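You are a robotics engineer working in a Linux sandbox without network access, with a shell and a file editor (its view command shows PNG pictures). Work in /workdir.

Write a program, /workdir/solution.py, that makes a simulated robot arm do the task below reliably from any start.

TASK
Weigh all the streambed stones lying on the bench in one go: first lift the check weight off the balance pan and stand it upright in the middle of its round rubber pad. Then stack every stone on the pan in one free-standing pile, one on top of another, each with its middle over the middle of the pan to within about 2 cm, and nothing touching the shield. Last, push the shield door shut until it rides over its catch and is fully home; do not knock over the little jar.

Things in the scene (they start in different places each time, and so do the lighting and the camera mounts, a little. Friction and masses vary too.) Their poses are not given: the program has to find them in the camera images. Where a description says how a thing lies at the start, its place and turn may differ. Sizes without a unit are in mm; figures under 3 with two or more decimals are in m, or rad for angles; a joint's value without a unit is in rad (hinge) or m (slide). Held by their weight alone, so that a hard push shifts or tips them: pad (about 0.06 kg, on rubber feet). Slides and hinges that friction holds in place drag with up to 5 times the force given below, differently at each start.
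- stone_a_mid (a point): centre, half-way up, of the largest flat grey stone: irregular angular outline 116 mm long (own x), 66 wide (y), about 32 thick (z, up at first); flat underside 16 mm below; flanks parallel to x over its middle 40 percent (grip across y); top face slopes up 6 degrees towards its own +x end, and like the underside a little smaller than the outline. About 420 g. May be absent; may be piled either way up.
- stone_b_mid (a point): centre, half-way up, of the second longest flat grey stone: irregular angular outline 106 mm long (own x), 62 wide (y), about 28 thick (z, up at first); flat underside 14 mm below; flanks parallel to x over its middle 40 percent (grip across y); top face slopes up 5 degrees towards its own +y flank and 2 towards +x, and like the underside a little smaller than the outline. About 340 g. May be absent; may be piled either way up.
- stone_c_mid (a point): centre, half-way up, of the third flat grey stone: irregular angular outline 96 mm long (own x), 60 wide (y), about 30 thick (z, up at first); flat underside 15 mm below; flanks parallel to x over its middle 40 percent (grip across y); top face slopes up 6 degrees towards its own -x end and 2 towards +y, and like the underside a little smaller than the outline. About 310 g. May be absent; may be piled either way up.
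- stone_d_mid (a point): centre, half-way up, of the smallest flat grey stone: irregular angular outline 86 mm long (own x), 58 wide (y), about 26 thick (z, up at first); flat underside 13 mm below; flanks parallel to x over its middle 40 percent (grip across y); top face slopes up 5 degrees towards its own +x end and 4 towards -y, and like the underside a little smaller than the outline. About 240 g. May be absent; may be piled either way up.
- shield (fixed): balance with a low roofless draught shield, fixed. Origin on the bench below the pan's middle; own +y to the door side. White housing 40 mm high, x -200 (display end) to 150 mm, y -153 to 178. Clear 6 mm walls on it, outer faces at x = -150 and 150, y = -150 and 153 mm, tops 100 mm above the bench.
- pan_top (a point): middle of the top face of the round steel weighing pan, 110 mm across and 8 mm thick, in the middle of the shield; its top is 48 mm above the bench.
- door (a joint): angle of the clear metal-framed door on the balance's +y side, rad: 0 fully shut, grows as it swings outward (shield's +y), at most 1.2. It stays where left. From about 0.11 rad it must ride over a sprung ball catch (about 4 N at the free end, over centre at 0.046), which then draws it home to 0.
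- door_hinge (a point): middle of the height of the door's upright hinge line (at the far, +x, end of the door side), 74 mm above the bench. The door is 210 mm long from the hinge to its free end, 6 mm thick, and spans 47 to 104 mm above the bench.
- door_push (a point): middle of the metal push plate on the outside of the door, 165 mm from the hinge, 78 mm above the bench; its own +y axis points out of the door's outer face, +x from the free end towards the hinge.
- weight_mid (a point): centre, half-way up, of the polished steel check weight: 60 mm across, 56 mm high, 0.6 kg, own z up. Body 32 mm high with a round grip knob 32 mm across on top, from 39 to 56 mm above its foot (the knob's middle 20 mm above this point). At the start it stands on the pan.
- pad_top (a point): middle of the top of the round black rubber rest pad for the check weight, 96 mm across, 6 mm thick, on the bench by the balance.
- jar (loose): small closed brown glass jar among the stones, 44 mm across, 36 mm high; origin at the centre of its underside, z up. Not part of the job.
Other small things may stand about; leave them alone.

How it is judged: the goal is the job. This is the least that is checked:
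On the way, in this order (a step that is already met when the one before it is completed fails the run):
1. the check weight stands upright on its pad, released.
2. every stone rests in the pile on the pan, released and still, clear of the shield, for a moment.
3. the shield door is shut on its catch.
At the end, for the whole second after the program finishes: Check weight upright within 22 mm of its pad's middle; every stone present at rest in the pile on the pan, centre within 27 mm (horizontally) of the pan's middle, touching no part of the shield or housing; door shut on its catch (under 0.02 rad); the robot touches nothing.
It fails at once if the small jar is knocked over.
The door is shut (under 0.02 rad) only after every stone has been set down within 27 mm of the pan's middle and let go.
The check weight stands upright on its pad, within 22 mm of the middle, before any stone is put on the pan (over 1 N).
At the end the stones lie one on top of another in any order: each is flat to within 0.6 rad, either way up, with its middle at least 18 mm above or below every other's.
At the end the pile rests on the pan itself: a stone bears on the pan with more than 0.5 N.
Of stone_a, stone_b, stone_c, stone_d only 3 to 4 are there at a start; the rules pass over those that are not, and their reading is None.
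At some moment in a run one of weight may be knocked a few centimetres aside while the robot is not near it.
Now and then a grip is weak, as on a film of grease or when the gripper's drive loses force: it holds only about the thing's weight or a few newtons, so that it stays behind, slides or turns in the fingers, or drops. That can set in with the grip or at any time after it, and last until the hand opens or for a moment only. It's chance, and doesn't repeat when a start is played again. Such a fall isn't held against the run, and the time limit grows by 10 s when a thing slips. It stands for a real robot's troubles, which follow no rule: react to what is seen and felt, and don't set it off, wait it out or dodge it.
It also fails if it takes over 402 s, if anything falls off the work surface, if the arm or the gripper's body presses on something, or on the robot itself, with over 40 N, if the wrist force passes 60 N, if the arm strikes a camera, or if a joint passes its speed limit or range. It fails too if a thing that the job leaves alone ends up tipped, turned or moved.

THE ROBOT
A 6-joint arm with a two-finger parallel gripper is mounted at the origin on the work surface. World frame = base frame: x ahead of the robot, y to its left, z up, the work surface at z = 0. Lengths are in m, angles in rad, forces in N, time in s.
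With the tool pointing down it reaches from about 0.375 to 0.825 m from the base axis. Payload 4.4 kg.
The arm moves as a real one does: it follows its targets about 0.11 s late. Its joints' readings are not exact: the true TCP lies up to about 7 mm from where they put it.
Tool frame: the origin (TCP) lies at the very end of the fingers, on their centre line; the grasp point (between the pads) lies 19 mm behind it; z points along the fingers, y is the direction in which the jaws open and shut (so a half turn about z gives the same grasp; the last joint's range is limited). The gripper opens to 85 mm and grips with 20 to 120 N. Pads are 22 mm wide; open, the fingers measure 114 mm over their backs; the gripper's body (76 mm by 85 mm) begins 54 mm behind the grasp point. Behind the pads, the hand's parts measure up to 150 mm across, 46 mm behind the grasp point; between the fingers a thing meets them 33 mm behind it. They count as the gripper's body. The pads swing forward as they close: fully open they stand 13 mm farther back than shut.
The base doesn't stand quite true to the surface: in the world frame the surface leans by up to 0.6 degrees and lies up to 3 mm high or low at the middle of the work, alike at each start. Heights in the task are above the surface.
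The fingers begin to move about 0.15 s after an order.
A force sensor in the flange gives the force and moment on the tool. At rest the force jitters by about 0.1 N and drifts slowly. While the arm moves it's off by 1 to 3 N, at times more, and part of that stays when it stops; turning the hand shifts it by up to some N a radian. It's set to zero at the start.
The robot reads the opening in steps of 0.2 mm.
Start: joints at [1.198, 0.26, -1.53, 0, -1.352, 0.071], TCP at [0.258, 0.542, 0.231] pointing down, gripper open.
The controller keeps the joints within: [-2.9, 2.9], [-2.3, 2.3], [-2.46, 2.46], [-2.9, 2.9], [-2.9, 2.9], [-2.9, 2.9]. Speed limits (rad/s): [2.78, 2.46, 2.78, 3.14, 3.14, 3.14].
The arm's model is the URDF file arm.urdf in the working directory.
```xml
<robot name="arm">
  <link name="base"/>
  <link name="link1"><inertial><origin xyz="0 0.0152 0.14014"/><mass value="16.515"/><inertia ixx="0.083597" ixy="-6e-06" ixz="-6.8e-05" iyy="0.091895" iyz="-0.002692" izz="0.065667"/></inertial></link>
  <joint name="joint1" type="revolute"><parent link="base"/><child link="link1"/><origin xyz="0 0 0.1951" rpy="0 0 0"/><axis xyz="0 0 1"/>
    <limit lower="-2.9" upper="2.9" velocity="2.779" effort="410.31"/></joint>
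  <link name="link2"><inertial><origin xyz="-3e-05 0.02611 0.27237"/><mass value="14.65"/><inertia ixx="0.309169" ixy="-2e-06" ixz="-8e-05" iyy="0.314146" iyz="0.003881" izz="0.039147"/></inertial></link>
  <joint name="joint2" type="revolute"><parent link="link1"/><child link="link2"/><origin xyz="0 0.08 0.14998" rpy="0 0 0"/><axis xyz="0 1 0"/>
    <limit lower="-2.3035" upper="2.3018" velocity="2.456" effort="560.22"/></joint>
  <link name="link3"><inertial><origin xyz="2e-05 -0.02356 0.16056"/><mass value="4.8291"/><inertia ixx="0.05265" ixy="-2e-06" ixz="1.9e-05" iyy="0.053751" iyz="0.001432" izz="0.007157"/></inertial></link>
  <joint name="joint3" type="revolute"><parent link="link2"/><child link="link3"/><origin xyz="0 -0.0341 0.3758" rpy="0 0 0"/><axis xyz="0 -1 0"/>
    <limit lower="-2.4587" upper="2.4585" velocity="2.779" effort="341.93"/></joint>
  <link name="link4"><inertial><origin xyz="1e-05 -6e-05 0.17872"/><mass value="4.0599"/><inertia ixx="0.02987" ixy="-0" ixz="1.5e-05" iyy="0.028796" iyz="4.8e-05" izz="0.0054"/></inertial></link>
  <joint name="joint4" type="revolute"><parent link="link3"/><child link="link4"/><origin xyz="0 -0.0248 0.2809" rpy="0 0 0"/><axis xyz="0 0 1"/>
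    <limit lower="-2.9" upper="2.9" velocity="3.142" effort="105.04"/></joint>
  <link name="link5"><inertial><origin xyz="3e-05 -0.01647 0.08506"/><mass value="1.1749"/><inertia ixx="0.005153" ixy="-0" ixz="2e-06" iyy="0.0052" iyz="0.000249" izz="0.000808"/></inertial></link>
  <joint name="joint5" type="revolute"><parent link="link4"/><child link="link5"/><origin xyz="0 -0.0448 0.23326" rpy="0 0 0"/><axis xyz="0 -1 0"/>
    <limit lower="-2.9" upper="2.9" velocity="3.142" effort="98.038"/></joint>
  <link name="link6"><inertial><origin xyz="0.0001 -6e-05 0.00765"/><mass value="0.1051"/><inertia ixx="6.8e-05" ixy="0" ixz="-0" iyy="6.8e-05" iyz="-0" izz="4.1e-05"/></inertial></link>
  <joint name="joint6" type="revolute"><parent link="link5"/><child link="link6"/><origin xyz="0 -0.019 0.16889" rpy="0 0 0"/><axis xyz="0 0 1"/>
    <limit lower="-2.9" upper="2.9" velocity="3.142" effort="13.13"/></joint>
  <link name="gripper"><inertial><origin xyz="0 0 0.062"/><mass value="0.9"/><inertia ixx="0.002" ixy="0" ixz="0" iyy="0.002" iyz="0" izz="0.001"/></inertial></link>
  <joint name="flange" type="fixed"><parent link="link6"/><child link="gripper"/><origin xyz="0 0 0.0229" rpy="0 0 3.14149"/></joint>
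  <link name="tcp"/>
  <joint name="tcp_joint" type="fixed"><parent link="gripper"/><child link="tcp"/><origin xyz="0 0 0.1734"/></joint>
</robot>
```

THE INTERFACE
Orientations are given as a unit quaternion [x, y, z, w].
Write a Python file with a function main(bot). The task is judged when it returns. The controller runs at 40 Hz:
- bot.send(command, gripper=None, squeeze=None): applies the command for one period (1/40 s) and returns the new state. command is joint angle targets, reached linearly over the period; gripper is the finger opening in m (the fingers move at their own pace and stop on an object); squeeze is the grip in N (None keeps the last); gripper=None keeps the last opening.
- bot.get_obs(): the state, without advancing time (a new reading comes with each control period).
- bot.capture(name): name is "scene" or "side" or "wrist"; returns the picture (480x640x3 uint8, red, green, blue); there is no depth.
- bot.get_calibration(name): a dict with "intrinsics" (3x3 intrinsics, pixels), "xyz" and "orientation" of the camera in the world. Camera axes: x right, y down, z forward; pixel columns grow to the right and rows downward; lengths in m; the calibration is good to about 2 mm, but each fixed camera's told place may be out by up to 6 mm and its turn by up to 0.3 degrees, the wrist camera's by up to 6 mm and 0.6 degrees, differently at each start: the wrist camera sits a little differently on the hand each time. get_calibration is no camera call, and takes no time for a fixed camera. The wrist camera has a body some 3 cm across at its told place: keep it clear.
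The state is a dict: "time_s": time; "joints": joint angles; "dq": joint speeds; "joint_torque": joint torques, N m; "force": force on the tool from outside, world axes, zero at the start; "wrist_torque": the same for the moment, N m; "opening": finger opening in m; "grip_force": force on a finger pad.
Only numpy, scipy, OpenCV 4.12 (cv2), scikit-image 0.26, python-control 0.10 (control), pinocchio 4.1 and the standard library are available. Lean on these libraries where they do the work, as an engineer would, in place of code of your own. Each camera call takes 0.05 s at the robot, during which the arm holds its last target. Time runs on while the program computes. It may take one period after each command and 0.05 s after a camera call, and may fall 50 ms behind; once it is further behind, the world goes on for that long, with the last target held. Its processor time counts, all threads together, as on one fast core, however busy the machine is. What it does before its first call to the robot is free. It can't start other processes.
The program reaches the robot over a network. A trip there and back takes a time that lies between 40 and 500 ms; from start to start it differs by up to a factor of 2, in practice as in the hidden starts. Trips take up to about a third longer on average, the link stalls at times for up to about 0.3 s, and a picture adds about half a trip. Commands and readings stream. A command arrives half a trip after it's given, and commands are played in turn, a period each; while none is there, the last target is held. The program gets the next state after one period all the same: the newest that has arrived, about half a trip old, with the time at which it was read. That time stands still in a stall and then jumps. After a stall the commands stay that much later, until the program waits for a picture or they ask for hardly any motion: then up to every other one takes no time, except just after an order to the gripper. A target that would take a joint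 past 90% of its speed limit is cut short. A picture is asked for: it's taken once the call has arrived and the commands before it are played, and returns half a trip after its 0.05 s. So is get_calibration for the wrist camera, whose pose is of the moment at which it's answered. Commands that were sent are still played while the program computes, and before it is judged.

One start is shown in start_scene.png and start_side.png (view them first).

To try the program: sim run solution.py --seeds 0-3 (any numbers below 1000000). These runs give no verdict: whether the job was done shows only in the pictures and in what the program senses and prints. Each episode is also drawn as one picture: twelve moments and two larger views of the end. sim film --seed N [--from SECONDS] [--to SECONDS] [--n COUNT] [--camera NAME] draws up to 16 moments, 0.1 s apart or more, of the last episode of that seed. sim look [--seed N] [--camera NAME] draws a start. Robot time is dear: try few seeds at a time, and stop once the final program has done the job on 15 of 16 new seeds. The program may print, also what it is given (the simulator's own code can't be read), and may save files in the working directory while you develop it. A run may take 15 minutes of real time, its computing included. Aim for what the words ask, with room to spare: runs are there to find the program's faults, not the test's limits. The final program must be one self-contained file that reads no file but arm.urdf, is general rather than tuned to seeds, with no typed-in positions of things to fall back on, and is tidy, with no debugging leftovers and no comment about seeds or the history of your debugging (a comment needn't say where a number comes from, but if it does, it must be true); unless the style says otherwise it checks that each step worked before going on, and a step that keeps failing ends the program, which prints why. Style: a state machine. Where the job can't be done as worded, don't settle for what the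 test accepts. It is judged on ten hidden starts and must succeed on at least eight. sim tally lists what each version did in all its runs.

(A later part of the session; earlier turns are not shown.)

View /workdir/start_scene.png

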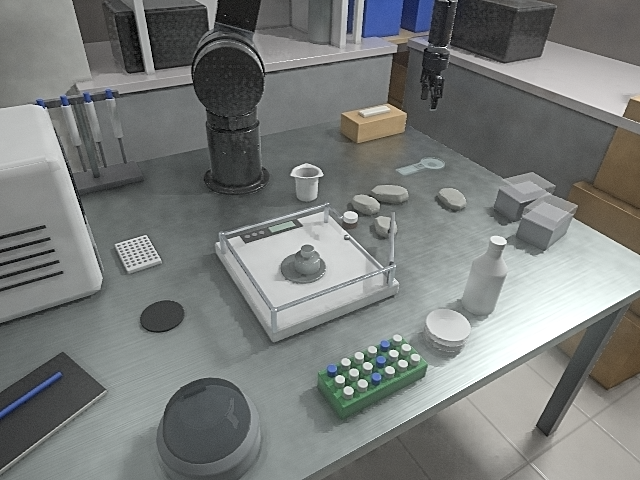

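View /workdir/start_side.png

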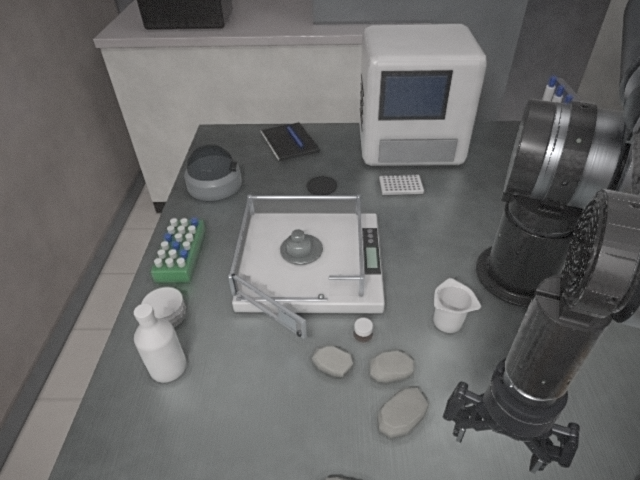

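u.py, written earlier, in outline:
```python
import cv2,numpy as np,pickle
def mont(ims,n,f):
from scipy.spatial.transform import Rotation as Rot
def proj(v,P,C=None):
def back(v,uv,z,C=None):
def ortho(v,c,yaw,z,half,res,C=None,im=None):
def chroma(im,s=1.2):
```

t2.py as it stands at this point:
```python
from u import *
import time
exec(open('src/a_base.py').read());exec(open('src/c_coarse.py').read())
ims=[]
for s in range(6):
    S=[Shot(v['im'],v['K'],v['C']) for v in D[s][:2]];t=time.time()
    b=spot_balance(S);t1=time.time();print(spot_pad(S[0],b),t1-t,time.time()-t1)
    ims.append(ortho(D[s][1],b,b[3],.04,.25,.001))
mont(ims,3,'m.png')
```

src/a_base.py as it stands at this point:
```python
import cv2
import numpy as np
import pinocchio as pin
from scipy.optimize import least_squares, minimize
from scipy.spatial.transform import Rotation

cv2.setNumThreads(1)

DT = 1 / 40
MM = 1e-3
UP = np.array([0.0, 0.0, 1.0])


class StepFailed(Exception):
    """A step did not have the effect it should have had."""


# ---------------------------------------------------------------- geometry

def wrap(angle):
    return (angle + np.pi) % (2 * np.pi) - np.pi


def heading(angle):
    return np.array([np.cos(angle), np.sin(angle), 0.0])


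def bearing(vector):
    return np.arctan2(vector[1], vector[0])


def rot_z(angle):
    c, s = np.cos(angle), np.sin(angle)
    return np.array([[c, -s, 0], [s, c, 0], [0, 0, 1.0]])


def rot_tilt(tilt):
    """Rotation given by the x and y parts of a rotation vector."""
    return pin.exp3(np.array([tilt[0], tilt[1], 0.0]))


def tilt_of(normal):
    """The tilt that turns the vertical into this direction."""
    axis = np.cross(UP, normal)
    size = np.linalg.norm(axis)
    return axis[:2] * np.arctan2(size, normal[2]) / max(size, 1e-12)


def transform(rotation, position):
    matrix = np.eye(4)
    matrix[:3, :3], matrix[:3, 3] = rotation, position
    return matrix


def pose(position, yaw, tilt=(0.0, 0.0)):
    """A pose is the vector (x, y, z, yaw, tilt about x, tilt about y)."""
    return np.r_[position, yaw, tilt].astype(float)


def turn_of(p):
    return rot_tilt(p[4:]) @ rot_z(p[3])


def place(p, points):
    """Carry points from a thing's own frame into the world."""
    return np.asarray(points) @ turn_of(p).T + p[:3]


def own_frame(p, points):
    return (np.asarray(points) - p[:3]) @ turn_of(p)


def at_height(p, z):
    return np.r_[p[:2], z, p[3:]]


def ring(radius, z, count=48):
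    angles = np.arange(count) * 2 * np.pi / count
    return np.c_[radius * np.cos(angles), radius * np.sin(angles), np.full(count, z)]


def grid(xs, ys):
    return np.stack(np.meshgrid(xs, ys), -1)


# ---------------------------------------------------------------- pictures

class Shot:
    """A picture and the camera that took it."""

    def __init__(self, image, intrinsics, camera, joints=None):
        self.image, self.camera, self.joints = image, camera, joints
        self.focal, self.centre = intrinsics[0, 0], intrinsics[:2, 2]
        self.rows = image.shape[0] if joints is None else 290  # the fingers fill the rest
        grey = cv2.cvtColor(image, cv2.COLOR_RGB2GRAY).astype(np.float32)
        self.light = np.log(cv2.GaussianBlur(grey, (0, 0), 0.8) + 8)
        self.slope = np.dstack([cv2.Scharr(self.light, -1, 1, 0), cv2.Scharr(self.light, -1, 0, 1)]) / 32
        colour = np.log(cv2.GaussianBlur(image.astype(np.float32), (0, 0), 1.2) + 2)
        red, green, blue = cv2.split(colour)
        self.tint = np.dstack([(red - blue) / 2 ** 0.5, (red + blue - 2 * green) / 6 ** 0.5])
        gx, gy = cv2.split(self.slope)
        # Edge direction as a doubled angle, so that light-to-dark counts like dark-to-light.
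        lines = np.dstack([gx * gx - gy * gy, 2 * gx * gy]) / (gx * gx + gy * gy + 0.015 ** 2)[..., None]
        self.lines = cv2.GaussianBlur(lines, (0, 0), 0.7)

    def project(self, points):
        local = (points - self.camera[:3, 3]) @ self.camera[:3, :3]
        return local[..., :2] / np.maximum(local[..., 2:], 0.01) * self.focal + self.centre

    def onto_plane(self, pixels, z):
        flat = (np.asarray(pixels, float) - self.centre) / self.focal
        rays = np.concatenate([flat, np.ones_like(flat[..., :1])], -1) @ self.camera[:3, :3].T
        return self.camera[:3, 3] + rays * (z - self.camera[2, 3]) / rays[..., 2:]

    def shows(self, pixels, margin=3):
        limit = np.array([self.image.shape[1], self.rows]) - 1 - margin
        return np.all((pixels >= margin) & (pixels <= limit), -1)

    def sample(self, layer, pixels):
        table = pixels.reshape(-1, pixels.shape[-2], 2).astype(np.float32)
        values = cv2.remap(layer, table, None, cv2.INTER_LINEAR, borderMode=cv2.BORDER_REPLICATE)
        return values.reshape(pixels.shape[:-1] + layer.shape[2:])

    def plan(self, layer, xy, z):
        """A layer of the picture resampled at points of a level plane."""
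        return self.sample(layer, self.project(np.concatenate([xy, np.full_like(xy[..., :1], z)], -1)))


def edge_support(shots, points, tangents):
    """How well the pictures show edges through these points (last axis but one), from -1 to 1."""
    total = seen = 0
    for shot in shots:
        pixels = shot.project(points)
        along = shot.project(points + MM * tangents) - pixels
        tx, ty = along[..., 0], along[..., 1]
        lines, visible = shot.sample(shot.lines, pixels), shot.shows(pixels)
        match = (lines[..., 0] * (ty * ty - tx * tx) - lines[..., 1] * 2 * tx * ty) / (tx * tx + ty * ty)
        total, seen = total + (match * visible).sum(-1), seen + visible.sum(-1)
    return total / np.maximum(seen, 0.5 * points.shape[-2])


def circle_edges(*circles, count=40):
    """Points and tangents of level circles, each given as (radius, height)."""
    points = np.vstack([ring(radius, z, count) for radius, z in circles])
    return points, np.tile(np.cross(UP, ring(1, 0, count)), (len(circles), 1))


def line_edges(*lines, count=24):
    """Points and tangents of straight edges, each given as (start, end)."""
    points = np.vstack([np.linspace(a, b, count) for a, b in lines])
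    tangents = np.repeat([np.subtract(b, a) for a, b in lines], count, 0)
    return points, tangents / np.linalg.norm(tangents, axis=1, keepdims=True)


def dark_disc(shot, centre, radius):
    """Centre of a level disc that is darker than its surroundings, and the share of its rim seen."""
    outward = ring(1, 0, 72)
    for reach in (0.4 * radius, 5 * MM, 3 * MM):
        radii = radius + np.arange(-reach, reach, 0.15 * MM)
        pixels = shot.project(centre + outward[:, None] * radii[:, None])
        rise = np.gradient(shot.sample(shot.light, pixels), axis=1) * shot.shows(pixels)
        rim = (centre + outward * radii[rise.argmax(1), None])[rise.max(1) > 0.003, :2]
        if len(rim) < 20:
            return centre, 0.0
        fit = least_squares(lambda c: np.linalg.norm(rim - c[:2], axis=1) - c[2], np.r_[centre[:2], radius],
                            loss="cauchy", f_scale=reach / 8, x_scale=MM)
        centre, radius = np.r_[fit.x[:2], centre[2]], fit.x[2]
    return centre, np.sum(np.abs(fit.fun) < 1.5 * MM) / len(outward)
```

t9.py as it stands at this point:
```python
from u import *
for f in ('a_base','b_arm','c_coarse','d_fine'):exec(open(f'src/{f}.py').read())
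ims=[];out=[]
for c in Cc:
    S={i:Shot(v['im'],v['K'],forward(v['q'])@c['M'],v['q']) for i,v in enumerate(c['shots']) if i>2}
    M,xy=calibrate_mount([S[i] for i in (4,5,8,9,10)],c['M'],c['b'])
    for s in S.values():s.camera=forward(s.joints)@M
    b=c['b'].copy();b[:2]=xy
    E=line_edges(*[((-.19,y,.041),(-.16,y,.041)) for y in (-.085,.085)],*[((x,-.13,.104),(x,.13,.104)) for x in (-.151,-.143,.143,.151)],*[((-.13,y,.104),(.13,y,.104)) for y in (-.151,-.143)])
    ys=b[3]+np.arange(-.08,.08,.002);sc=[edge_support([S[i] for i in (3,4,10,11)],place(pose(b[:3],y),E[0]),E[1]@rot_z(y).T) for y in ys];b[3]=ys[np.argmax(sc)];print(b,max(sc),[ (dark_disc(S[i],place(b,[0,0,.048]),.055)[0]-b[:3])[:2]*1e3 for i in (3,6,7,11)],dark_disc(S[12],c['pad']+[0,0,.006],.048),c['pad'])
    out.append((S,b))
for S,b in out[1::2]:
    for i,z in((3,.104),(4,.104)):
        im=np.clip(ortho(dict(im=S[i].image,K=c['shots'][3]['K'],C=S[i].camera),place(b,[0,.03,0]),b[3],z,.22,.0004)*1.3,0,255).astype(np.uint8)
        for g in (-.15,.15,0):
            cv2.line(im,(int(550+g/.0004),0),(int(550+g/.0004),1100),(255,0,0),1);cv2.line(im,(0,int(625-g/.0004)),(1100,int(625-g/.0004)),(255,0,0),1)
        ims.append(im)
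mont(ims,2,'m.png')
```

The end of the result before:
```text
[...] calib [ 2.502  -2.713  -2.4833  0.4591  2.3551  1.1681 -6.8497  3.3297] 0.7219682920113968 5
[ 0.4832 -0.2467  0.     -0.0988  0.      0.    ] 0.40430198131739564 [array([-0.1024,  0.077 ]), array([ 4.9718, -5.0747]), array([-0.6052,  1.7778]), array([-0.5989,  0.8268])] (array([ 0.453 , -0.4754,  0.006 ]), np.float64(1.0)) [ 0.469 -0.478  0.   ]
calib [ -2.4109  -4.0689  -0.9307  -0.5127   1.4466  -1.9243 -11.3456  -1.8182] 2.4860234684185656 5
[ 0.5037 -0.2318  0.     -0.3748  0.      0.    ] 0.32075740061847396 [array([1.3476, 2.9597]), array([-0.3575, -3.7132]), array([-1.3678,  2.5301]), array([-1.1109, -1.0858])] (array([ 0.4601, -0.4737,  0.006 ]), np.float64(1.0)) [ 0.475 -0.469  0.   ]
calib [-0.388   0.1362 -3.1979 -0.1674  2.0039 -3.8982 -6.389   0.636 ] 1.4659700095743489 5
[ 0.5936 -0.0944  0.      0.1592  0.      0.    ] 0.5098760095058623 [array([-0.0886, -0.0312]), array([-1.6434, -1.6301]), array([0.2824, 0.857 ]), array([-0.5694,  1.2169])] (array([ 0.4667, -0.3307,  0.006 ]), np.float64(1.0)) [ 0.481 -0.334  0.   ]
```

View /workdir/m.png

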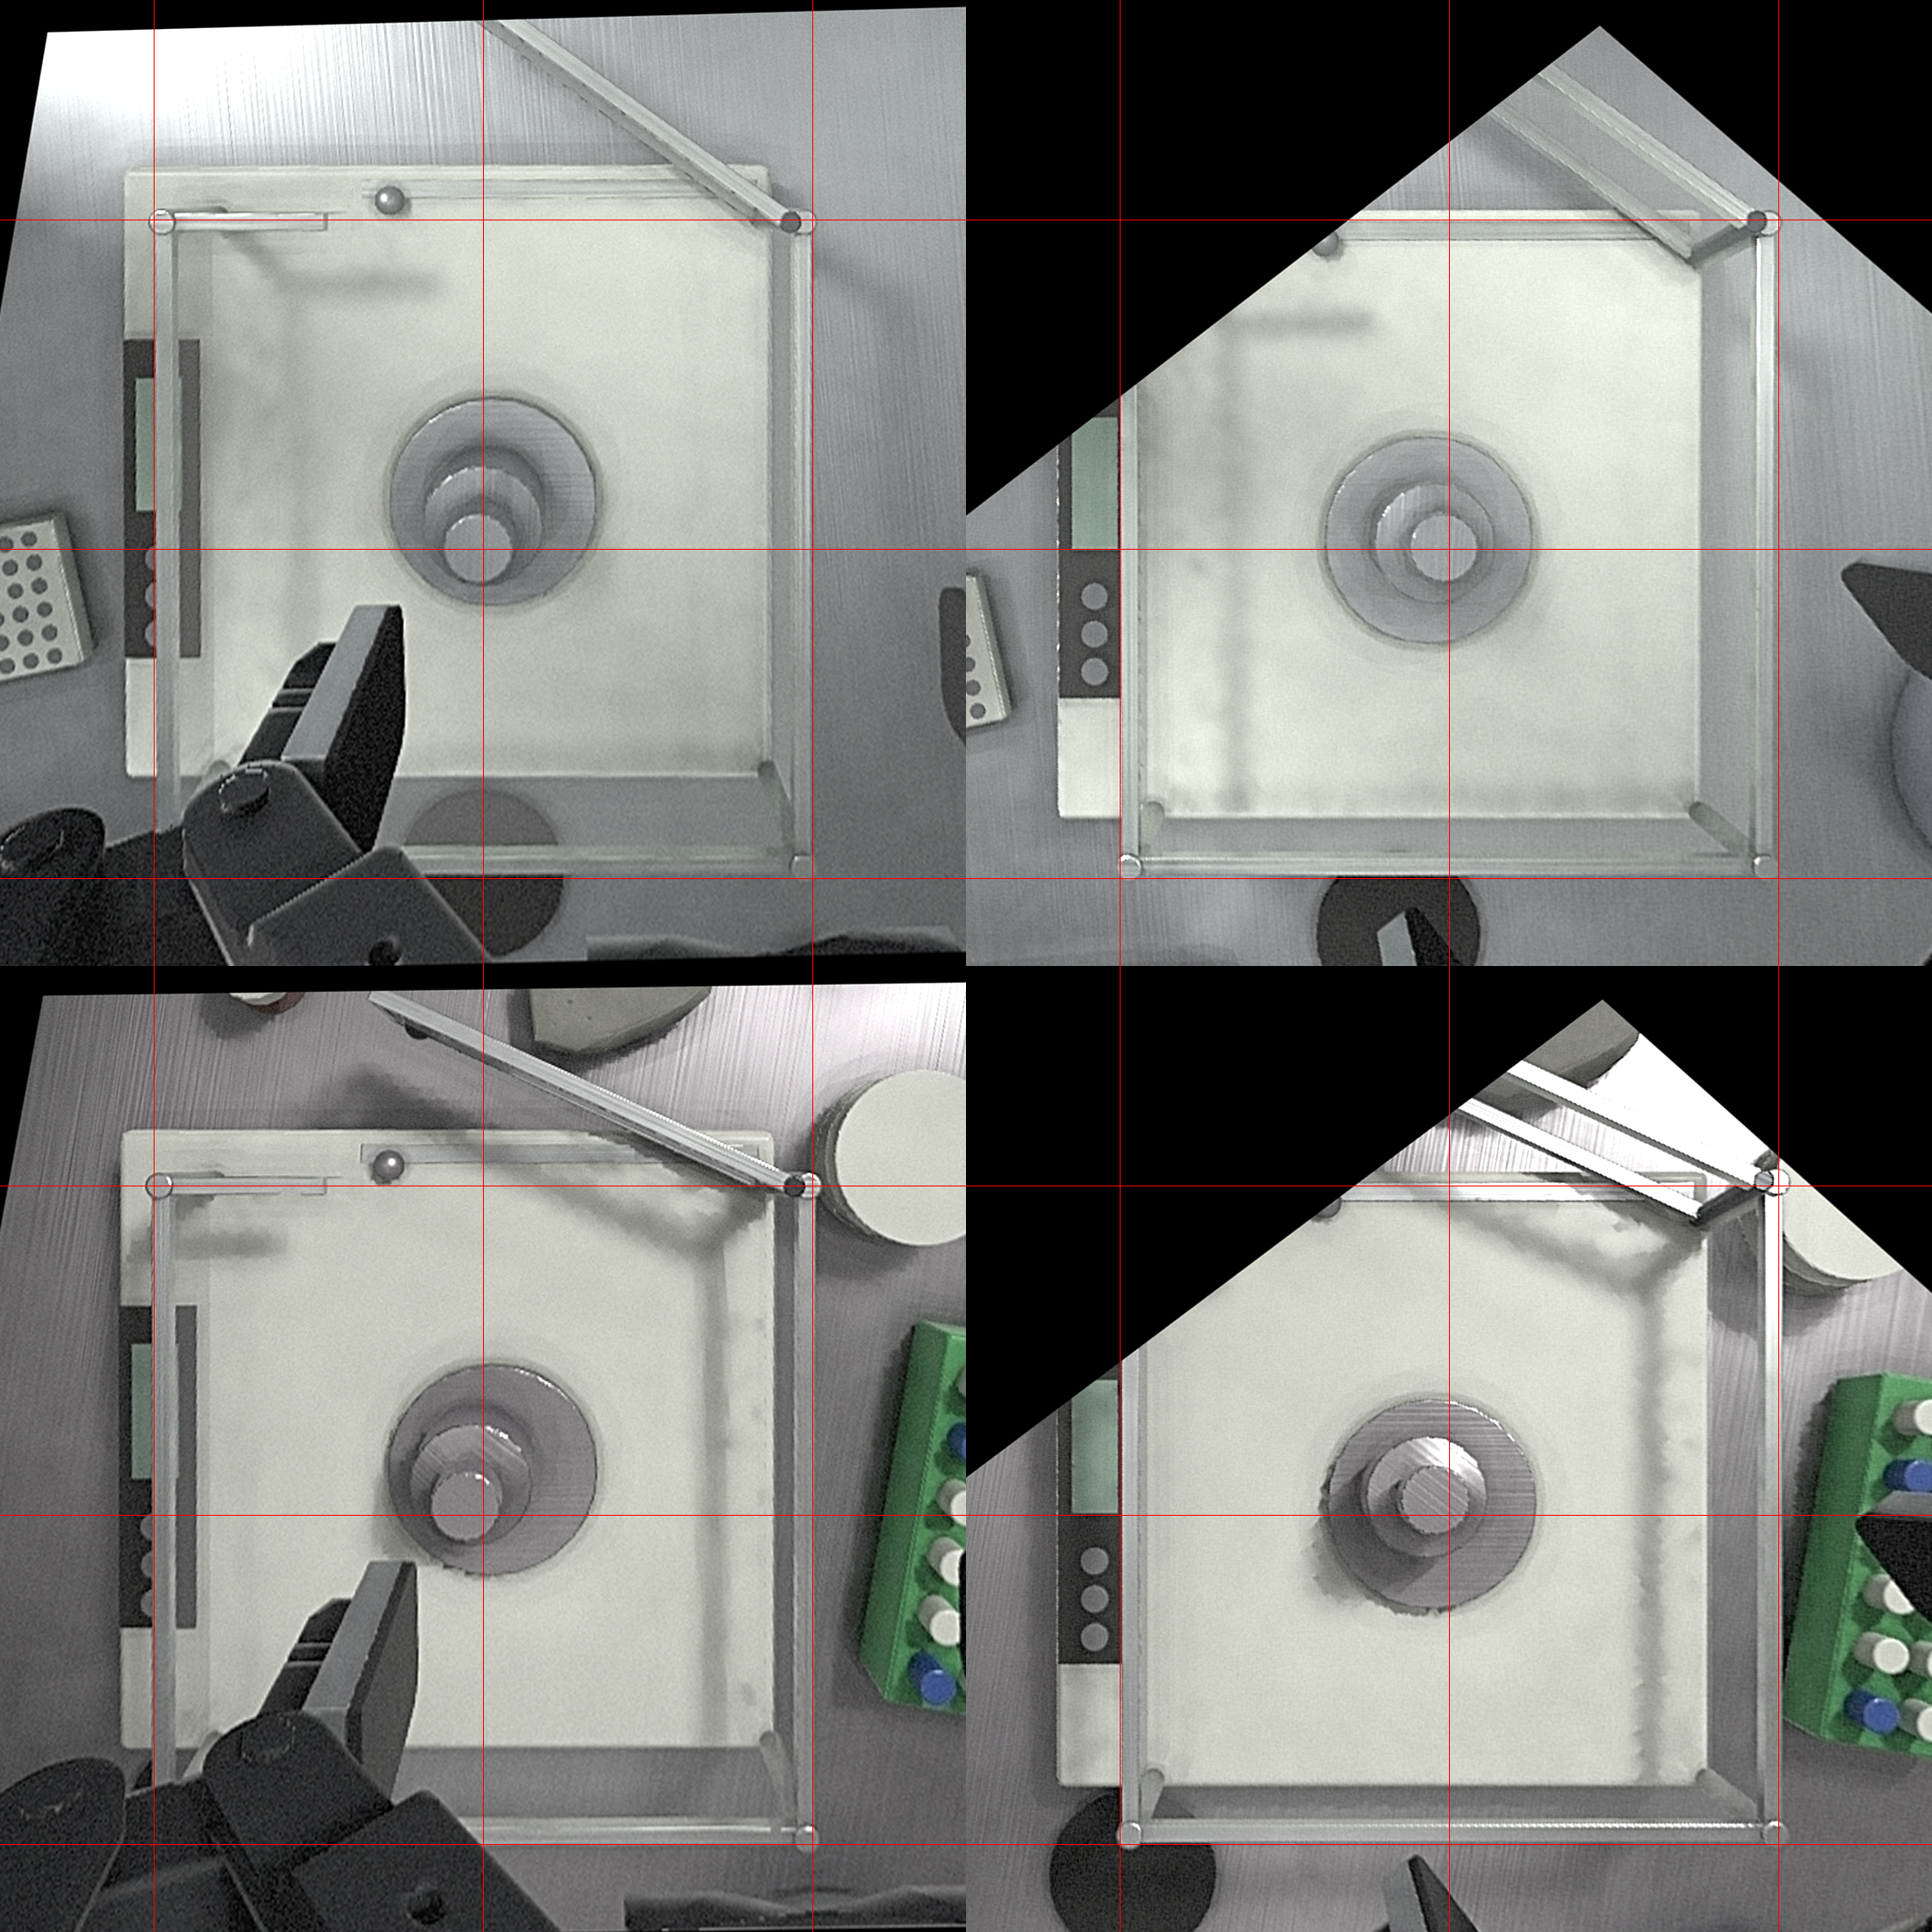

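```bash
cd /workdir; python - <<'E'
import pickle,numpy as np
S=pickle.load(open('data/shapes1.pkl','rb'))
for t,s in enumerate(S):
    O=s[:10,:2]*1e3
    if t==1:O=-O
    up=O[(O[:,1]>0)][np.argsort(np.abs(O[O[:,1]>0][:,0]))[:2]];dn=O[(O[:,1]<0)][np.argsort(np.abs(O[O[:,1]<0][:,0]))[:2]]
    a=np.mean([np.arctan((u[1,1]-u[0,1])/(u[1,0]-u[0,0])) for u in (up,dn)]);R=np.array([[np.cos(a),-np.sin(a)],[np.sin(a),np.cos(a)]])
    O=O@R;O-=(O.max(0)+O.min(0))/2;print(np.degrees(a),np.ptp(O,axis=0),[tuple(float(v) for v in p) for p in (O*2).round()/2])
E
cat > src/e_stones.py <<'E'
# ---------------------------------------------------------------- the stones

class Shape:
    """A stone's form. Its frame has the origin in the middle of the face it lies on."""

    def __init__(self, name, thickness, rise, outline, upturned=False):
        self.name, self.thickness, self.upturned = name, thickness * MM, upturned
        mirror = np.array([1, -1 if upturned else 1])
        self.outline = np.array(outline) * MM * mirror
        self.length, self.width = np.ptp(self.outline, axis=0)
        rise = np.tan(np.radians(rise)) * mirror
        self.top_normal = np.r_[-rise, 1] / np.linalg.norm(np.r_[rise, 1])
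        levels = ((0.9, 0.0), (1.0, 0.4), (1.0, 0.65), (0.85, 1.0))
        self.corners = np.vstack([np.c_[scale * self.outline, share * (self.thickness + scale * self.outline @ rise)]
                                  for scale, share in levels])
        self.rim = np.vstack([np.linspace(a, b, 7)[1:-1] for a, b in zip(self.corners[20:30], np.roll(self.corners[20:30], -1, 0))])
        sides = np.roll(self.corners[20:30], -1, 0) - self.corners[20:30]
        self.rim_tangents = np.repeat(sides / np.linalg.norm(sides, axis=1, keepdims=True), 5, 0)


# Name, thickness, rise of the top along x and y in degrees, and the outline as measured in wrist pictures.
STONES = (
@@STONES@@
)
SHAPES = [Shape(*stone, upturned) for upturned in (False, True) for stone in STONES]


class Stone:
    def __init__(self, shape, where, misfit=0.0):
        self.shape, self.pose, self.misfit = shape, where, misfit

    def top(self):
        """Middle and normal of the upper face."""
        return place(self.pose, self.shape.thickness * UP), turn_of(self.pose) @ self.shape.top_normal


class Backdrop:
    """The colours that a stone is seen against in one picture: bench or bare steel, and white housing."""

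    def __init__(self, shot, balance):
        self.shot = shot
        corners = [(x, y, z) for x in HOUSING[:2] for y in HOUSING[2:] for z in (0, HOUSING_TOP)]
        outline = cv2.convexHull(shot.project(place(balance, corners)).clip(-4000, 4000).astype(np.int32))
        self.on_housing = cv2.fillConvexPoly(np.zeros(shot.light.shape, np.uint8), outline, 1) > 0
        usable = shot.image.max(2) < 248
        usable[shot.rows:] = False
        bench = usable & ~self.on_housing & (shot.light > 3.5)
        self.bench = np.median(shot.tint[bench][::7], 0) if bench.sum() > 2000 else np.median(shot.tint, (0, 1))
        # Tint and brightness, scaled so that a unit of either is about equally telling.
        self.colour = np.dstack([np.where(usable[..., None], shot.tint - self.bench, 0) / 0.01, shot.light / 0.15]).astype(np.float32)
        white = self.colour[usable & self.on_housing][::7]
        self.housing = np.median(white[white[:, 2] >= np.median(white[:, 2])], 0) if len(white) > 50 else None

    def likeness(self, colour):
        """A map that is 1 where the picture has this stone colour and 0 on the backdrop."""
        like = self.colour[..., :2] @ (colour[:2] / (colour[:2] @ colour[:2] + 1e-6))
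        if self.housing is not None:
            apart = colour - self.housing
            against_white = (self.colour - self.housing) @ (apart / (apart @ apart))
            like = np.where(self.on_housing, np.minimum(like, against_white), like)
        return like.astype(np.float32)

    def spots(self, z):
        """Middles of patches as wide as a stone that are warmer in tint than steel and not white."""
        step, shot = 2 * MM, self.shot
        below = shot.onto_plane([320, 150], z)
        world = below[:2] + grid(*[np.arange(-0.36, 0.36, step)] * 2)
        pixels = shot.project(np.dstack([world, np.full(world.shape[:2], z)]))
        colour = shot.sample(cv2.GaussianBlur(self.colour, (0, 0), 1.5), pixels)
        contrast = np.linalg.norm(colour[..., :2], axis=-1) * (colour[..., 0] > 0) * shot.shows(pixels)
        if self.housing is not None:
            white = (shot.sample(self.on_housing.astype(np.uint8), pixels) > 0) & (colour[..., 2] > self.housing[2] - 1.8)
            contrast[white] = 0
        found = []
        for threshold in (0.9, 1.5, 2.5, 4.0):
            mask = cv2.morphologyEx((contrast > threshold).astype(np.uint8), cv2.MORPH_CLOSE, np.ones((3, 3)))
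            depth = cv2.GaussianBlur(cv2.distanceTransform(mask, cv2.DIST_L2, 5), (0, 0), 3) * step
            peaks = (depth == cv2.dilate(depth, np.ones((25, 25)))) & (depth > 14 * MM) & (depth < 36 * MM)
            found += [np.r_[xy, z] for xy in world[peaks]]
        return found

    def rim(self, middle):
        """Pixels on the outline of the patch of stone colour around a point."""
        shot = self.shot
        core = shot.project(middle + np.vstack([ring(r * MM, 0, 16) for r in (4, 8, 12)]))
        if not shot.shows(core).all():
            return np.empty((0, 2))
        like = self.likeness(np.median(shot.sample(self.colour, core), 0))
        radii = np.arange(8, 88, 0.25) * MM
        pixels = shot.project(middle + ring(1, 0, 64)[:, None] * radii[:, None])
        inside = np.clip(shot.sample(like, pixels), 0, 1) - 0.5
        ends = np.cumsum(np.where(inside > 0, inside, 2.5 * inside), 1)
        ends = np.where(np.maximum.accumulate(np.maximum.accumulate(ends, 1) - ends, 1) > 20, -np.inf, ends).argmax(1)
        rim = pixels[np.arange(len(ends)), ends]
        return rim[shot.shows(rim, 6) & (ends > 20) & (ends < len(radii) - 12)]


def beyond_hull(corners, pixels):
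    """How far pixels lie outside the convex hull of some corners; negative inside."""
    hull = corners[cv2.convexHull(corners.astype(np.float32), returnPoints=False)[:, 0]]
    sides = np.roll(hull, -1, 0) - hull
    normals = sides[:, ::-1] * [1, -1] / np.linalg.norm(sides, axis=1, keepdims=True)
    return (pixels @ normals.T - np.sum(hull * normals, 1)).max(-1)


def fit_stone(backdrops, middle, shapes, floor, may_lean=False):
    """The stone, of these shapes, whose silhouette best matches the patch at a point; None if none does."""
    for _ in range(2):
        rims = [(b.shot, rim) for b in backdrops if len(rim := b.rim(middle)) > 24]
        if not rims:
            return None
        fullest = max(rims, key=lambda r: len(r[1]))
        flat = fullest[0].onto_plane(fullest[1], middle[2])[:, :2]
        moments = cv2.moments(((flat - middle[:2]) / MM).astype(np.float32))
        if moments["m00"] < 2000:
            return None
        middle = middle + MM * np.array([moments["m10"], moments["m01"], 0]) / moments["m00"]
    axis = 0.5 * np.arctan2(2 * moments["mu11"], moments["mu20"] - moments["mu02"])
    spread = np.r_[0.02, 0.02, [8 * MM, 0.3, 0.1, 0.1] if may_lean else [3 * MM, 0.3]]
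    scales = [np.linalg.norm(middle - shot.camera[:3, 3]) / shot.focal / MM for shot, _ in rims]
    fits = []
    for shape in shapes:
        for yaw in (axis, axis + np.pi):
            start = pose(np.r_[middle[:2], floor], yaw)

            def posed(x):
                return start + np.r_[x * spread, np.zeros(6 - len(x))]

            def misfit(x):
                corners = place(posed(x), shape.corners)
                gaps = np.concatenate([(beyond_hull(shot.project(corners), rim) - 0.3) * scale
                                       for (shot, rim), scale in zip(rims, scales)])
                return np.r_[np.sign(gaps) * np.sqrt(np.log1p((gaps / 1.5) ** 2)), x]

            fit = least_squares(misfit, np.zeros(len(spread)), method="lm", max_nfev=60, ftol=1e-3, diff_step=None)
            fits.append(Stone(shape, posed(fit.x), 2 * fit.cost / len(fit.fun) * (1.3 if shape.upturned else 1)))
    fits.sort(key=lambda stone: stone.misfit)
    fits[0].dbg = [(f.shape.name, round(f.misfit, 2)) for f in fits[:3]], [len(r) for _, r in rims]
    return fits[0]
E
```

```text
0.06166934905760225 [116.63336424  65.23204519] [(52.0, 18.0), (23.0, 32.0), (-23.0, 32.5), (-46.5, 25.0), (-58.5, -14.0), (-40.0, -27.5), (-21.5, -32.5), (23.0, -32.0), (42.5, -25.5), (58.5, -4.5)]
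-1.5756948528247419 [106.60181332  62.57894521] [(-38.0, -28.5), (-20.0, -31.5), (21.0, -31.0), (37.0, -26.5), (53.5, -6.5), (43.5, 21.5), (21.0, 31.0), (-20.5, 31.5), (-40.5, 22.0), (-53.5, -8.5)]
1.7373621565673476 [96.29873162 59.87179941] [(39.0, 18.5), (19.5, 30.0), (-18.0, 30.0), (-39.5, 21.0), (-48.0, -7.5), (-36.5, -24.0), (-19.0, -30.0), (19.5, -30.0), (39.0, -24.5), (48.0, -3.0)]
-5.340769326832743 [86.66628957 57.21487039] [(40.0, 18.5), (17.0, 28.5), (-19.0, 28.5), (-36.0, 21.5), (-43.5, -10.0), (-30.5, -28.5), (-18.0, -28.5), (17.5, -28.5), (31.0, -20.5), (43.5, -5.0)]
```

```bash
cd /workdir; python - <<'E'
s=open('src/e_stones.py').read()
s=s.replace('@@STONES@@','''    ("a", 32, (6, 0), ((52, 18), (23, 32.5), (-23, 32.5), (-46.5, 25), (-58.5, -14),
                       (-40, -27.5), (-21.5, -32.5), (23, -32.5), (42.5, -25.5), (58.5, -4.5))),
    ("b", 28, (2, 5), ((-38, -28.5), (-20, -31), (21, -31), (37, -26.5), (53, -6.5),
                       (43.5, 21.5), (21, 31), (-20.5, 31), (-40.5, 22), (-53, -8.5))),
    ("c", 30, (-6, 2), ((39, 18.5), (19.5, 30), (-18, 30), (-39.5, 21), (-48, -7.5),
                        (-36.5, -24), (-19, -30), (19.5, -30), (39, -24.5), (48, -3))),
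    ("d", 26, (5, -4), ((40, 18.5), (17, 28.5), (-19, 28.5), (-36, 21.5), (-43, -10),
                        (-30.5, -28), (-18, -28.5), (17.5, -28.5), (31, -20.5), (43, -5))),''')
s+='''

def find_stones(shots, balance, shapes, inside_shield=False):
    """Every stone that lies on the bench, or else on the housing, in these wrist pictures."""
    backdrops = [Backdrop(shot, balance) for shot in shots]
    floor = balance[2] + (HOUSING_TOP if inside_shield else 0)
    tried, stones = [], []
    for spot in (s for backdrop in backdrops for s in backdrop.spots(floor + 18 * MM)):
        if in_box(own_frame(balance, spot), HOUSING) != inside_shield:
            continue
        if any(gap(spot, other) < 12 * MM for other in tried) or any(gap(spot, s.pose) < 45 * MM for s in stones):
            continue
        tried.append(spot)
        stone = fit_stone(backdrops, spot, shapes, floor, may_lean=inside_shield)
        if stone:print('   cand',stone.pose.round(3),stone.dbg)
        if stone and stone.misfit < STONE_MISFIT and all(gap(stone.pose, s.pose) > 45 * MM for s in stones):
            stones.append(stone)
    return stones
'''
s=s.replace("SHAPES = [","STONE_MISFIT = 1.1\nSHAPES = [")
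open('src/e_stones.py','w').write(s)
s=open('src/a_base.py').read()
s=s.replace('''def rot_z(''','''def gap(a, b):
    """Level distance between two points or poses."""
    return np.hypot(a[0] - b[0], a[1] - b[1])


def rot_z(''')
open('src/a_base.py','w').write(s)
E
cat >> src/d_fine.py <<'E'


WALL_TOP = 104 * MM
WALL_CORNERS = np.array([(-70, 150), (-147, 150), (-147, -147), (147, -147), (147, 150)]) * MM
HINGE, DOOR_LENGTH, RAIL_WIDTH = np.array([141 * MM, 150 * MM, 0]), 210 * MM, 8 * MM
WEIGHT_RADIUS, WEIGHT_SHOULDER, KNOB_RADIUS, KNOB_TOP = 30 * MM, 32 * MM, 16 * MM, 56 * MM
JAR_RADIUS, JAR_TOP = 22 * MM, 36 * MM


def rail(start, end):
    """The two long edges of a top rail."""
    start, end = np.r_[start[:2], WALL_TOP], np.r_[end[:2], WALL_TOP]
    side = np.cross(UP, end - start) / gap(start, end) * RAIL_WIDTH / 2
    return [(start + side, end + side), (start - side, end - side)]


def refit_balance(shots, balance):
    """Align the top rails, the pan and the ends of the display panel with wide wrist pictures."""
    lines = [edge for a, b in zip(WALL_CORNERS, WALL_CORNERS[1:]) for edge in rail(a, b)]
    lines += [((PANEL[0], y, HOUSING_TOP), (PANEL[1], y, HOUSING_TOP)) for y in PANEL[2:]]
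    points, tangents = (np.vstack(pair) for pair in zip(line_edges(*lines), circle_edges((PAN_RADIUS, PAN_TOP), count=96)))

    def moved(x):
        return balance + np.r_[x * [MM, MM, 3 * MM, 0.006], 0, 0]

    def lack(x):
        return -edge_support(shots, place(moved(x), points), tangents @ turn_of(moved(x)).T)

    start = min((np.array([0, 0, z, yaw]) for z in np.arange(-4.0, 4.5) for yaw in np.arange(-10.0, 10.5)), key=lack)
    fit = minimize(lack, start, method="Nelder-Mead",
                   options={"initial_simplex": start + np.vstack([np.zeros(4), np.eye(4)]), "xatol": 0.1, "fatol": 1e-3})
    print('refit', fit.x, fit.fun)
    if -fit.fun < 0.2:
        raise StepFailed("the shield's rails are not where the pan says they are")
    return moved(fit.x)


def door_frame(balance, angle):
    """Pose with its origin under the hinge, -x along the door and +y out of its outer face."""
    return pose(place(balance, HINGE), balance[3] - angle)


def read_door(shots, balance):
    """The door's angle, from the edges of its top rail."""
    points, tangents = line_edges(*rail((-0.04, 0), (-DOOR_LENGTH + 0.005, 0)), count=40)
    angles = np.arange(-0.03, 1.25, 0.002)
    frames = [door_frame(balance, angle) for angle in angles]
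    support = edge_support(shots, np.array([place(f, points) for f in frames]),
                           np.array([tangents @ turn_of(f).T for f in frames]))
    k=support.argmax();print('door',angles[k],support[k],support[np.abs(angles-angles[k])>.06].max())
    if support.max() < 0.3:
        raise StepFailed("the door is not to be seen")
    return angles[support.argmax()]


def weight_resting_at(xy, balance, pad):
    """Foot and axis of the weight if it stands at xy: level, or leaning on the rim of the pan or the pad."""
    flat = np.concatenate([xy, np.zeros_like(xy[..., :1])], -1)
    z = np.where(in_box(own_frame(balance, flat), HOUSING), HOUSING_TOP, 0.0)
    axis = np.zeros_like(flat) + UP
    for centre, radius, step in ((balance, PAN_RADIUS, PAN_TOP - HOUSING_TOP), (pad, PAD_RADIUS, PAD_TOP)):
        away = xy - centre[:2]
        distance = np.linalg.norm(away, axis=-1) + 1e-9
        over = distance - radius
        lean = np.where((over > 0) & (over < WEIGHT_RADIUS), step / (WEIGHT_RADIUS + np.abs(over)), 0)
        z = z + np.where(over <= 0, step, lean * WEIGHT_RADIUS)
        axis[..., :2] += away * (lean / distance)[..., None]
    return flat + z[..., None] * UP, axis / np.linalg.norm(axis, axis=-1, keepdims=True)


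def find_weight(shots, near, radius, balance, pad):
    """Foot (height above the bench) and axis of the upright weight, from its two top circles; None if not there."""
    points, tangents = circle_edges((KNOB_RADIUS - 0.5 * MM, KNOB_TOP), (WEIGHT_RADIUS, WEIGHT_SHOULDER), count=36)

    def best_of(xy):
        foot, axis = (a[:, None] for a in weight_resting_at(xy, balance, pad))
        level = points * [1, 1, 0]
        model = foot + level - np.sum(level * axis, -1, keepdims=True) * UP + axis * points[:, 2:]
        support = edge_support(shots, model + balance[2] * UP, tangents)
        order = np.argsort(-support)
        return xy[order], support[order]

    coarse, s0 = best_of(near[:2] + grid(*[np.arange(-radius, radius, 1.5 * MM)] * 2).reshape(-1, 2))
    fine, support = best_of((coarse[:12, None, None] + grid(*[np.arange(-1, 1.1, 0.5) * MM] * 2)).reshape(-1, 2))
    print('weight',fine[0],support[0],s0[np.linalg.norm(coarse-fine[0],axis=1)>.008].max())
    return weight_resting_at(fine[0], balance, pad) if support[0] > 0.2 else None


def find_jar(shots, level):
    """The jar's place: the circle of its lid beside the brown of its glass."""
    sightings = []
    for shot in shots:
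        brown = (shot.tint[:shot.rows, :, 0] - np.median(shot.tint[:shot.rows:4, ::4, 0]) > 0.17) & (shot.light[:shot.rows] > 3.2)
        count, _, boxes, middles = cv2.connectedComponentsWithStats(brown.astype(np.uint8))
        sightings += [shot.onto_plane(middles[i], level + JAR_TOP / 3) for i in range(1, count) if 30 < boxes[i, 4] < 1200]
    points, tangents = circle_edges((JAR_RADIUS - 2 * MM, JAR_TOP + level))
    offsets = grid(*[np.arange(-30, 30.1, 1.5) * MM] * 2).reshape(-1, 2)
    best, jar = 0.25, None
    for seen in sightings:
        places = np.c_[seen[:2] + offsets, np.zeros(len(offsets))]
        support = edge_support([s for s in shots if s.shows(s.project(seen), 25)] or shots, places[:, None] + points, tangents)
        if support.max() > best:
            best, jar = support.max(), places[support.argmax()]
    print('jar',jar,best,len(sightings))
    return jar
E
sed -i 's/^PANEL = .*/PANEL = (-196 * MM, -160 * MM, -85 * MM, 85 * MM)/' src/c_coarse.py
cat > t10.py <<'E'
from u import *
import time
for f in ('a_base','b_arm','c_coarse','d_fine','e_stones'):exec(open(f'src/{f}.py').read())
for k,c in enumerate(Cc):
    S={i:Shot(v['im'],v['K'],forward(v['q'])@c['M'],v['q']) for i,v in enumerate(c['shots']) if i>2}
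    M,xy=calibrate_mount([S[i] for i in (4,5,8,9,10)],c['M'],c['b'])
    for s in S.values():s.camera=forward(s.joints)@M
    b=c['b'].copy();b[:2]=xy;t=time.time()
    b=refit_balance([S[i] for i in (4,10)],b);read_door([S[3]],refit_balance([S[3]],b));print(time.time()-t);t=time.time()
    for I in ((5,8),(8,9),(5,),(4,)):find_weight([S[i] for i in I],b,.1,b,c['pad'])
    print((time.time()-t)/4);t=time.time()
    W=[Shot(v['im'],v['K'],v['C']@np.linalg.inv(c['M'])@M,v['q']) for v in D[k][2:10]]
    st=find_stones(W,b,SHAPES[:4]);print(time.time()-t,[(s.shape.name,s.pose.round(3)) for s in st]);find_jar(W,b[2]);print()
v=D[5];b=spot_balance([Shot(x['im'],x['K'],x['C']) for x in v[:2]]);W=[Shot(x['im'],x['K'],x['C'],x['q']) for x in v[9:14]]
M,xy=calibrate_mount(W,Cc[0]['M'],b);b[:2]=xy;b=refit_balance(W[1:3],b)
for I in ((3,),(4,),(3,4)):print(find_weight([W[i] for i in I],b,.1,b,np.zeros(3)))
E
python t10.py
```

```text
calib [-2.1931 -3.1184 -3.5474  0.2105  3.0296  1.3154 -0.3568 -3.4295] 1.0194278522966016 5
refit [-0.1709  1.8186 -1.1246 -1.3892] -0.6706435441117737
refit [-0.5287  0.3925 -0.1429  1.7811] -0.6748888988996411
door 0.5820000000000005 0.7678988816750879 0.4073783708629955
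0.0918121337890625
weight [ 0.51   -0.2441] 0.4757069199220184 0.22618534929951256
weight [ 0.509  -0.2426] 0.4808770170970841 0.1973045790157001
weight [ 0.51   -0.2446] 0.5280092972738105 0.2689461398546645
weight [ 0.5095 -0.2436] 0.6272828114470915 0.3140113667130383
0.31824034452438354
   cand [0.44  0.263 0.001 3.918 0.    0.   ] ([('b', np.float64(0.34)), ('b', np.float64(0.74)), ('a', np.float64(0.91))], [64, 64, 61])
   cand [ 0.551  0.361  0.007 -1.079  0.     0.   ] ([('c', np.float64(0.69)), ('c', np.float64(0.92)), ('d', np.float64(1.21))], [52, 64, 64, 48, 64, 64, 57])
   cand [0.502 0.142 0.006 0.724 0.    0.   ] ([('d', np.float64(0.34)), ('d', np.float64(0.77)), ('c', np.float64(1.2))], [64, 64, 64, 47])
   cand [0.685 0.191 0.004 0.203 0.    0.   ] ([('a', np.float64(0.58)), ('a', np.float64(0.85)), ('b', np.float64(1.34))], [39, 55, 64, 47])
   cand [ 0.325  0.326 -0.006  0.31   0.     0.   ] ([('d', np.float64(2.38)), ('d', np.float64(2.47)), ('b', np.float64(2.5))], [64])
   cand [ 0.798  0.103 -0.004  1.456  0.     0.   ] ([('c', np.float64(1.15)), ('b', np.float64(1.5)), ('d', np.float64(1.67))], [44])
0.9469759464263916 [('b', array([0.44 , 0.263, 0.001, 3.918, 0.   , 0.   ])), ('c', array([ 0.551,  0.361,  0.007, -1.079,  0.   ,  0.   ])), ('d', array([0.502, 0.142, 0.006, 0.724, 0.   , 0.   ])), ('a', array([0.685, 0.191, 0.004, 0.203, 0.   , 0.   ]))]
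jar [0.317  0.3173 0.    ] 0.8997192927379203 2

calib [ 2.502  -2.713  -2.4833  0.4591  2.3551  1.1681 -6.8497  3.3297] 0.7219682920113968 5
refit [-0.0405  1.1398 -1.6631 -5.0235] -0.6313262715767652
refit [ 0.2301 -0.8875  0.2274  1.7528] -0.6780273697584381
door 0.6180000000000005 0.7574187396224964 0.4337864807318123
0.08851981163024902
weight [ 0.4811 -0.246 ] 0.5199575019433961 0.18496028543704823
weight [ 0.4806 -0.2455] 0.46905573757245417 0.19374859895532928
weight [ 0.4811 -0.246 ] 0.5790967514295193 0.2471713389395125
weight [ 0.4811 -0.2465] 0.7028147633561643 0.35682096468064
0.28511935472488403
   cand [ 0.464  0.233  0.001 -1.413  0.     0.   ] ([('b', np.float64(0.97)), ('b', np.float64(1.16)), ('c', np.float64(1.18))], [64, 64, 40, 47])
   cand [0.517 0.358 0.008 2.9   0.    0.   ] ([('d', np.float64(0.91)), ('d', np.float64(1.05)), ('c', np.float64(1.51))], [64, 45, 47, 64, 64, 64, 58])
   cand [ 0.319  0.34  -0.009  1.544  0.     0.   ] ([('c', np.float64(0.11)), ('c', np.float64(0.66)), ('b', np.float64(0.81))], [64])
   cand [ 0.273  0.406 -0.004  4.019  0.     0.   ] ([('a', np.float64(1.99)), ('a', np.float64(2.07)), ('c', np.float64(2.37))], [29])
   cand [ 0.351  0.268 -0.006  0.545  0.     0.   ] ([('c', np.float64(2.8)), ('d', np.float64(2.8)), ('b', np.float64(2.89))], [54])
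   cand [ 0.781  0.143 -0.005  1.668  0.     0.   ] ([('c', np.float64(1.58)), ('b', np.float64(1.8)), ('a', np.float64(2.04))], [46])
0.744065523147583 [('b', array([ 0.464,  0.233,  0.001, -1.413,  0.   ,  0.   ])), ('d', array([0.517, 0.358, 0.008, 2.9  , 0.   , 0.   ])), ('c', array([ 0.319,  0.34 , -0.009,  1.544,  0.   ,  0.   ]))]
jar None 0.25 0

calib [ -2.4109  -4.0689  -0.9307  -0.5127   1.4466  -1.9243 -11.3456  -1.8182] 2.4860234684185656 5
refit [ 0.3933  0.0908 -1.4878  0.9088] -0.5632368558184582
refit [-0.147   0.5594 -1.7512  2.6361] -0.6530347193205324
door 0.4600000000000004 0.6894566169366084 0.4542454649269696
0.08944416046142578
weight [ 0.4915 -0.2327] 0.4683516954231241 0.2721315691685853
weight [ 0.4915 -0.2312] 0.4474990283227264 0.29442094433568267
weight [ 0.493  -0.2327] 0.48686571920778804 0.29594551242284545
weight [ 0.491  -0.2332] 0.568838620263766 0.2924028076889721
0.28428882360458374
   cand [ 0.483  0.216 -0.005  1.15   0.     0.   ] ([('a', np.float64(0.99)), ('a', np.float64(1.06)), ('b', np.float64(1.5))], [58, 64, 45, 53])
   cand [ 0.523  0.344  0.003 -0.155  0.     0.   ] ([('b', np.float64(0.63)), ('b', np.float64(0.92)), ('c', np.float64(1.1))], [64, 45, 46, 64, 64, 64, 57])
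   cand [ 0.5    0.452 -0.002  3.821  0.     0.   ] ([('d', np.float64(0.71)), ('d', np.float64(0.86)), ('c', np.float64(1.32))], [64, 64, 64])
   cand [ 0.576  0.667 -0.003 -0.065  0.     0.   ] ([('d', np.float64(2.79)), ('c', np.float64(2.88)), ('b', np.float64(2.91))], [28, 48])
   cand [ 0.479  0.053 -0.     2.167  0.     0.   ] ([('c', np.float64(0.92)), ('b', np.float64(1.17)), ('c', np.float64(1.17))], [56, 55])
   cand [ 0.3    0.352 -0.007  3.524  0.     0.   ] ([('d', np.float64(2.31)), ('c', np.float64(2.39)), ('d', np.float64(2.54))], [64])
0.8575639724731445 [('a', array([ 0.483,  0.216, -0.005,  1.15 ,  0.   ,  0.   ])), ('b', array([ 0.523,  0.344,  0.003, -0.155,  0.   ,  0.   ])), ('d', array([ 0.5  ,  0.452, -0.002,  3.821,  0.   ,  0.   ])), ('c', array([ 0.479,  0.053, -0.   ,  2.167,  0.   ,  0.   ]))]
jar [0.2892 0.3431 0.    ] 0.872049797558885 1

calib [-0.388   0.1362 -3.1979 -0.1674  2.0039 -3.8982 -6.389   0.636 ] 1.4659700095743489 5
refit [ 1.1251  2.3532 -0.1873 -1.4729] -0.6063587564299455
refit [-0.8433 -0.996   0.0043  1.4125] -0.6818493444830338
door 0.4280000000000004 0.8435363823711978 0.4859226966135234
0.09806394577026367
weight [ 0.5857 -0.089 ] 0.5289350777650523 0.24897411781381804
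weight [ 0.5852 -0.089 ] 0.5440390254514038 0.300006002657713
weight [ 0.5857 -0.0885] 0.5516731834419242 0.31620960932024317
weight [ 0.5867 -0.0885] 0.6369360996619456 0.363524639835494
0.26885032653808594
   cand [0.355 0.227 0.008 3.084 0.    0.   ] ([('b', np.float64(0.42)), ('c', np.float64(0.82)), ('b', np.float64(0.89))], [47, 48, 39, 44])
   cand [0.535 0.238 0.007 0.511 0.    0.   ] ([('c', np.float64(0.58)), ('c', np.float64(0.83)), ('b', np.float64(1.2))], [57, 54, 56, 56, 64, 42, 42, 64])
   cand [0.62  0.175 0.005 0.548 0.    0.   ] ([('a', np.float64(0.54)), ('a', np.float64(0.82)), ('b', np.float64(1.5))], [38, 64, 39, 64, 64])
   cand [0.626 0.319 0.008 1.039 0.    0.   ] ([('d', np.float64(0.51)), ('d', np.float64(0.8)), ('c', np.float64(1.16))], [64, 64, 64, 64])
   cand [0.427 0.127 0.002 1.615 0.    0.   ] ([('d', np.float64(2.38)), ('c', np.float64(2.62)), ('b', np.float64(2.73))], [64, 64])
   cand [0.788 0.095 0.    1.849 0.    0.   ] ([('b', np.float64(1.79)), ('c', np.float64(1.81)), ('a', np.float64(1.97))], [46])
1.0172350406646729 [('b', array([0.355, 0.227, 0.008, 3.084, 0.   , 0.   ])), ('c', array([0.535, 0.238, 0.007, 0.511, 0.   , 0.   ])), ('a', array([0.62 , 0.175, 0.005, 0.548, 0.   , 0.   ])), ('d', array([0.626, 0.319, 0.008, 1.039, 0.   , 0.   ]))]
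jar [0.4241 0.149  0.    ] 0.7478131212060986 2

balance (np.float32(4.324511), array([ 0.55  , -0.02  ,  0.    ,  0.1692,  0.    ,  0.    ]))
Traceback (most recent call last):
  File "/workdir/t10.py", line 15, in <module>
    M,xy=calibrate_mount(W,Cc[0]['M'],b);b[:2]=xy;b=refit_balance(W[1:3],b)
         ~~~~~~~~~~~~~~~^^^^^^^^^^^^^^^^
  File "<string>", line 10, in calibrate_mount
StepFailed: the rim of the pan is not plain in the wrist pictures
```

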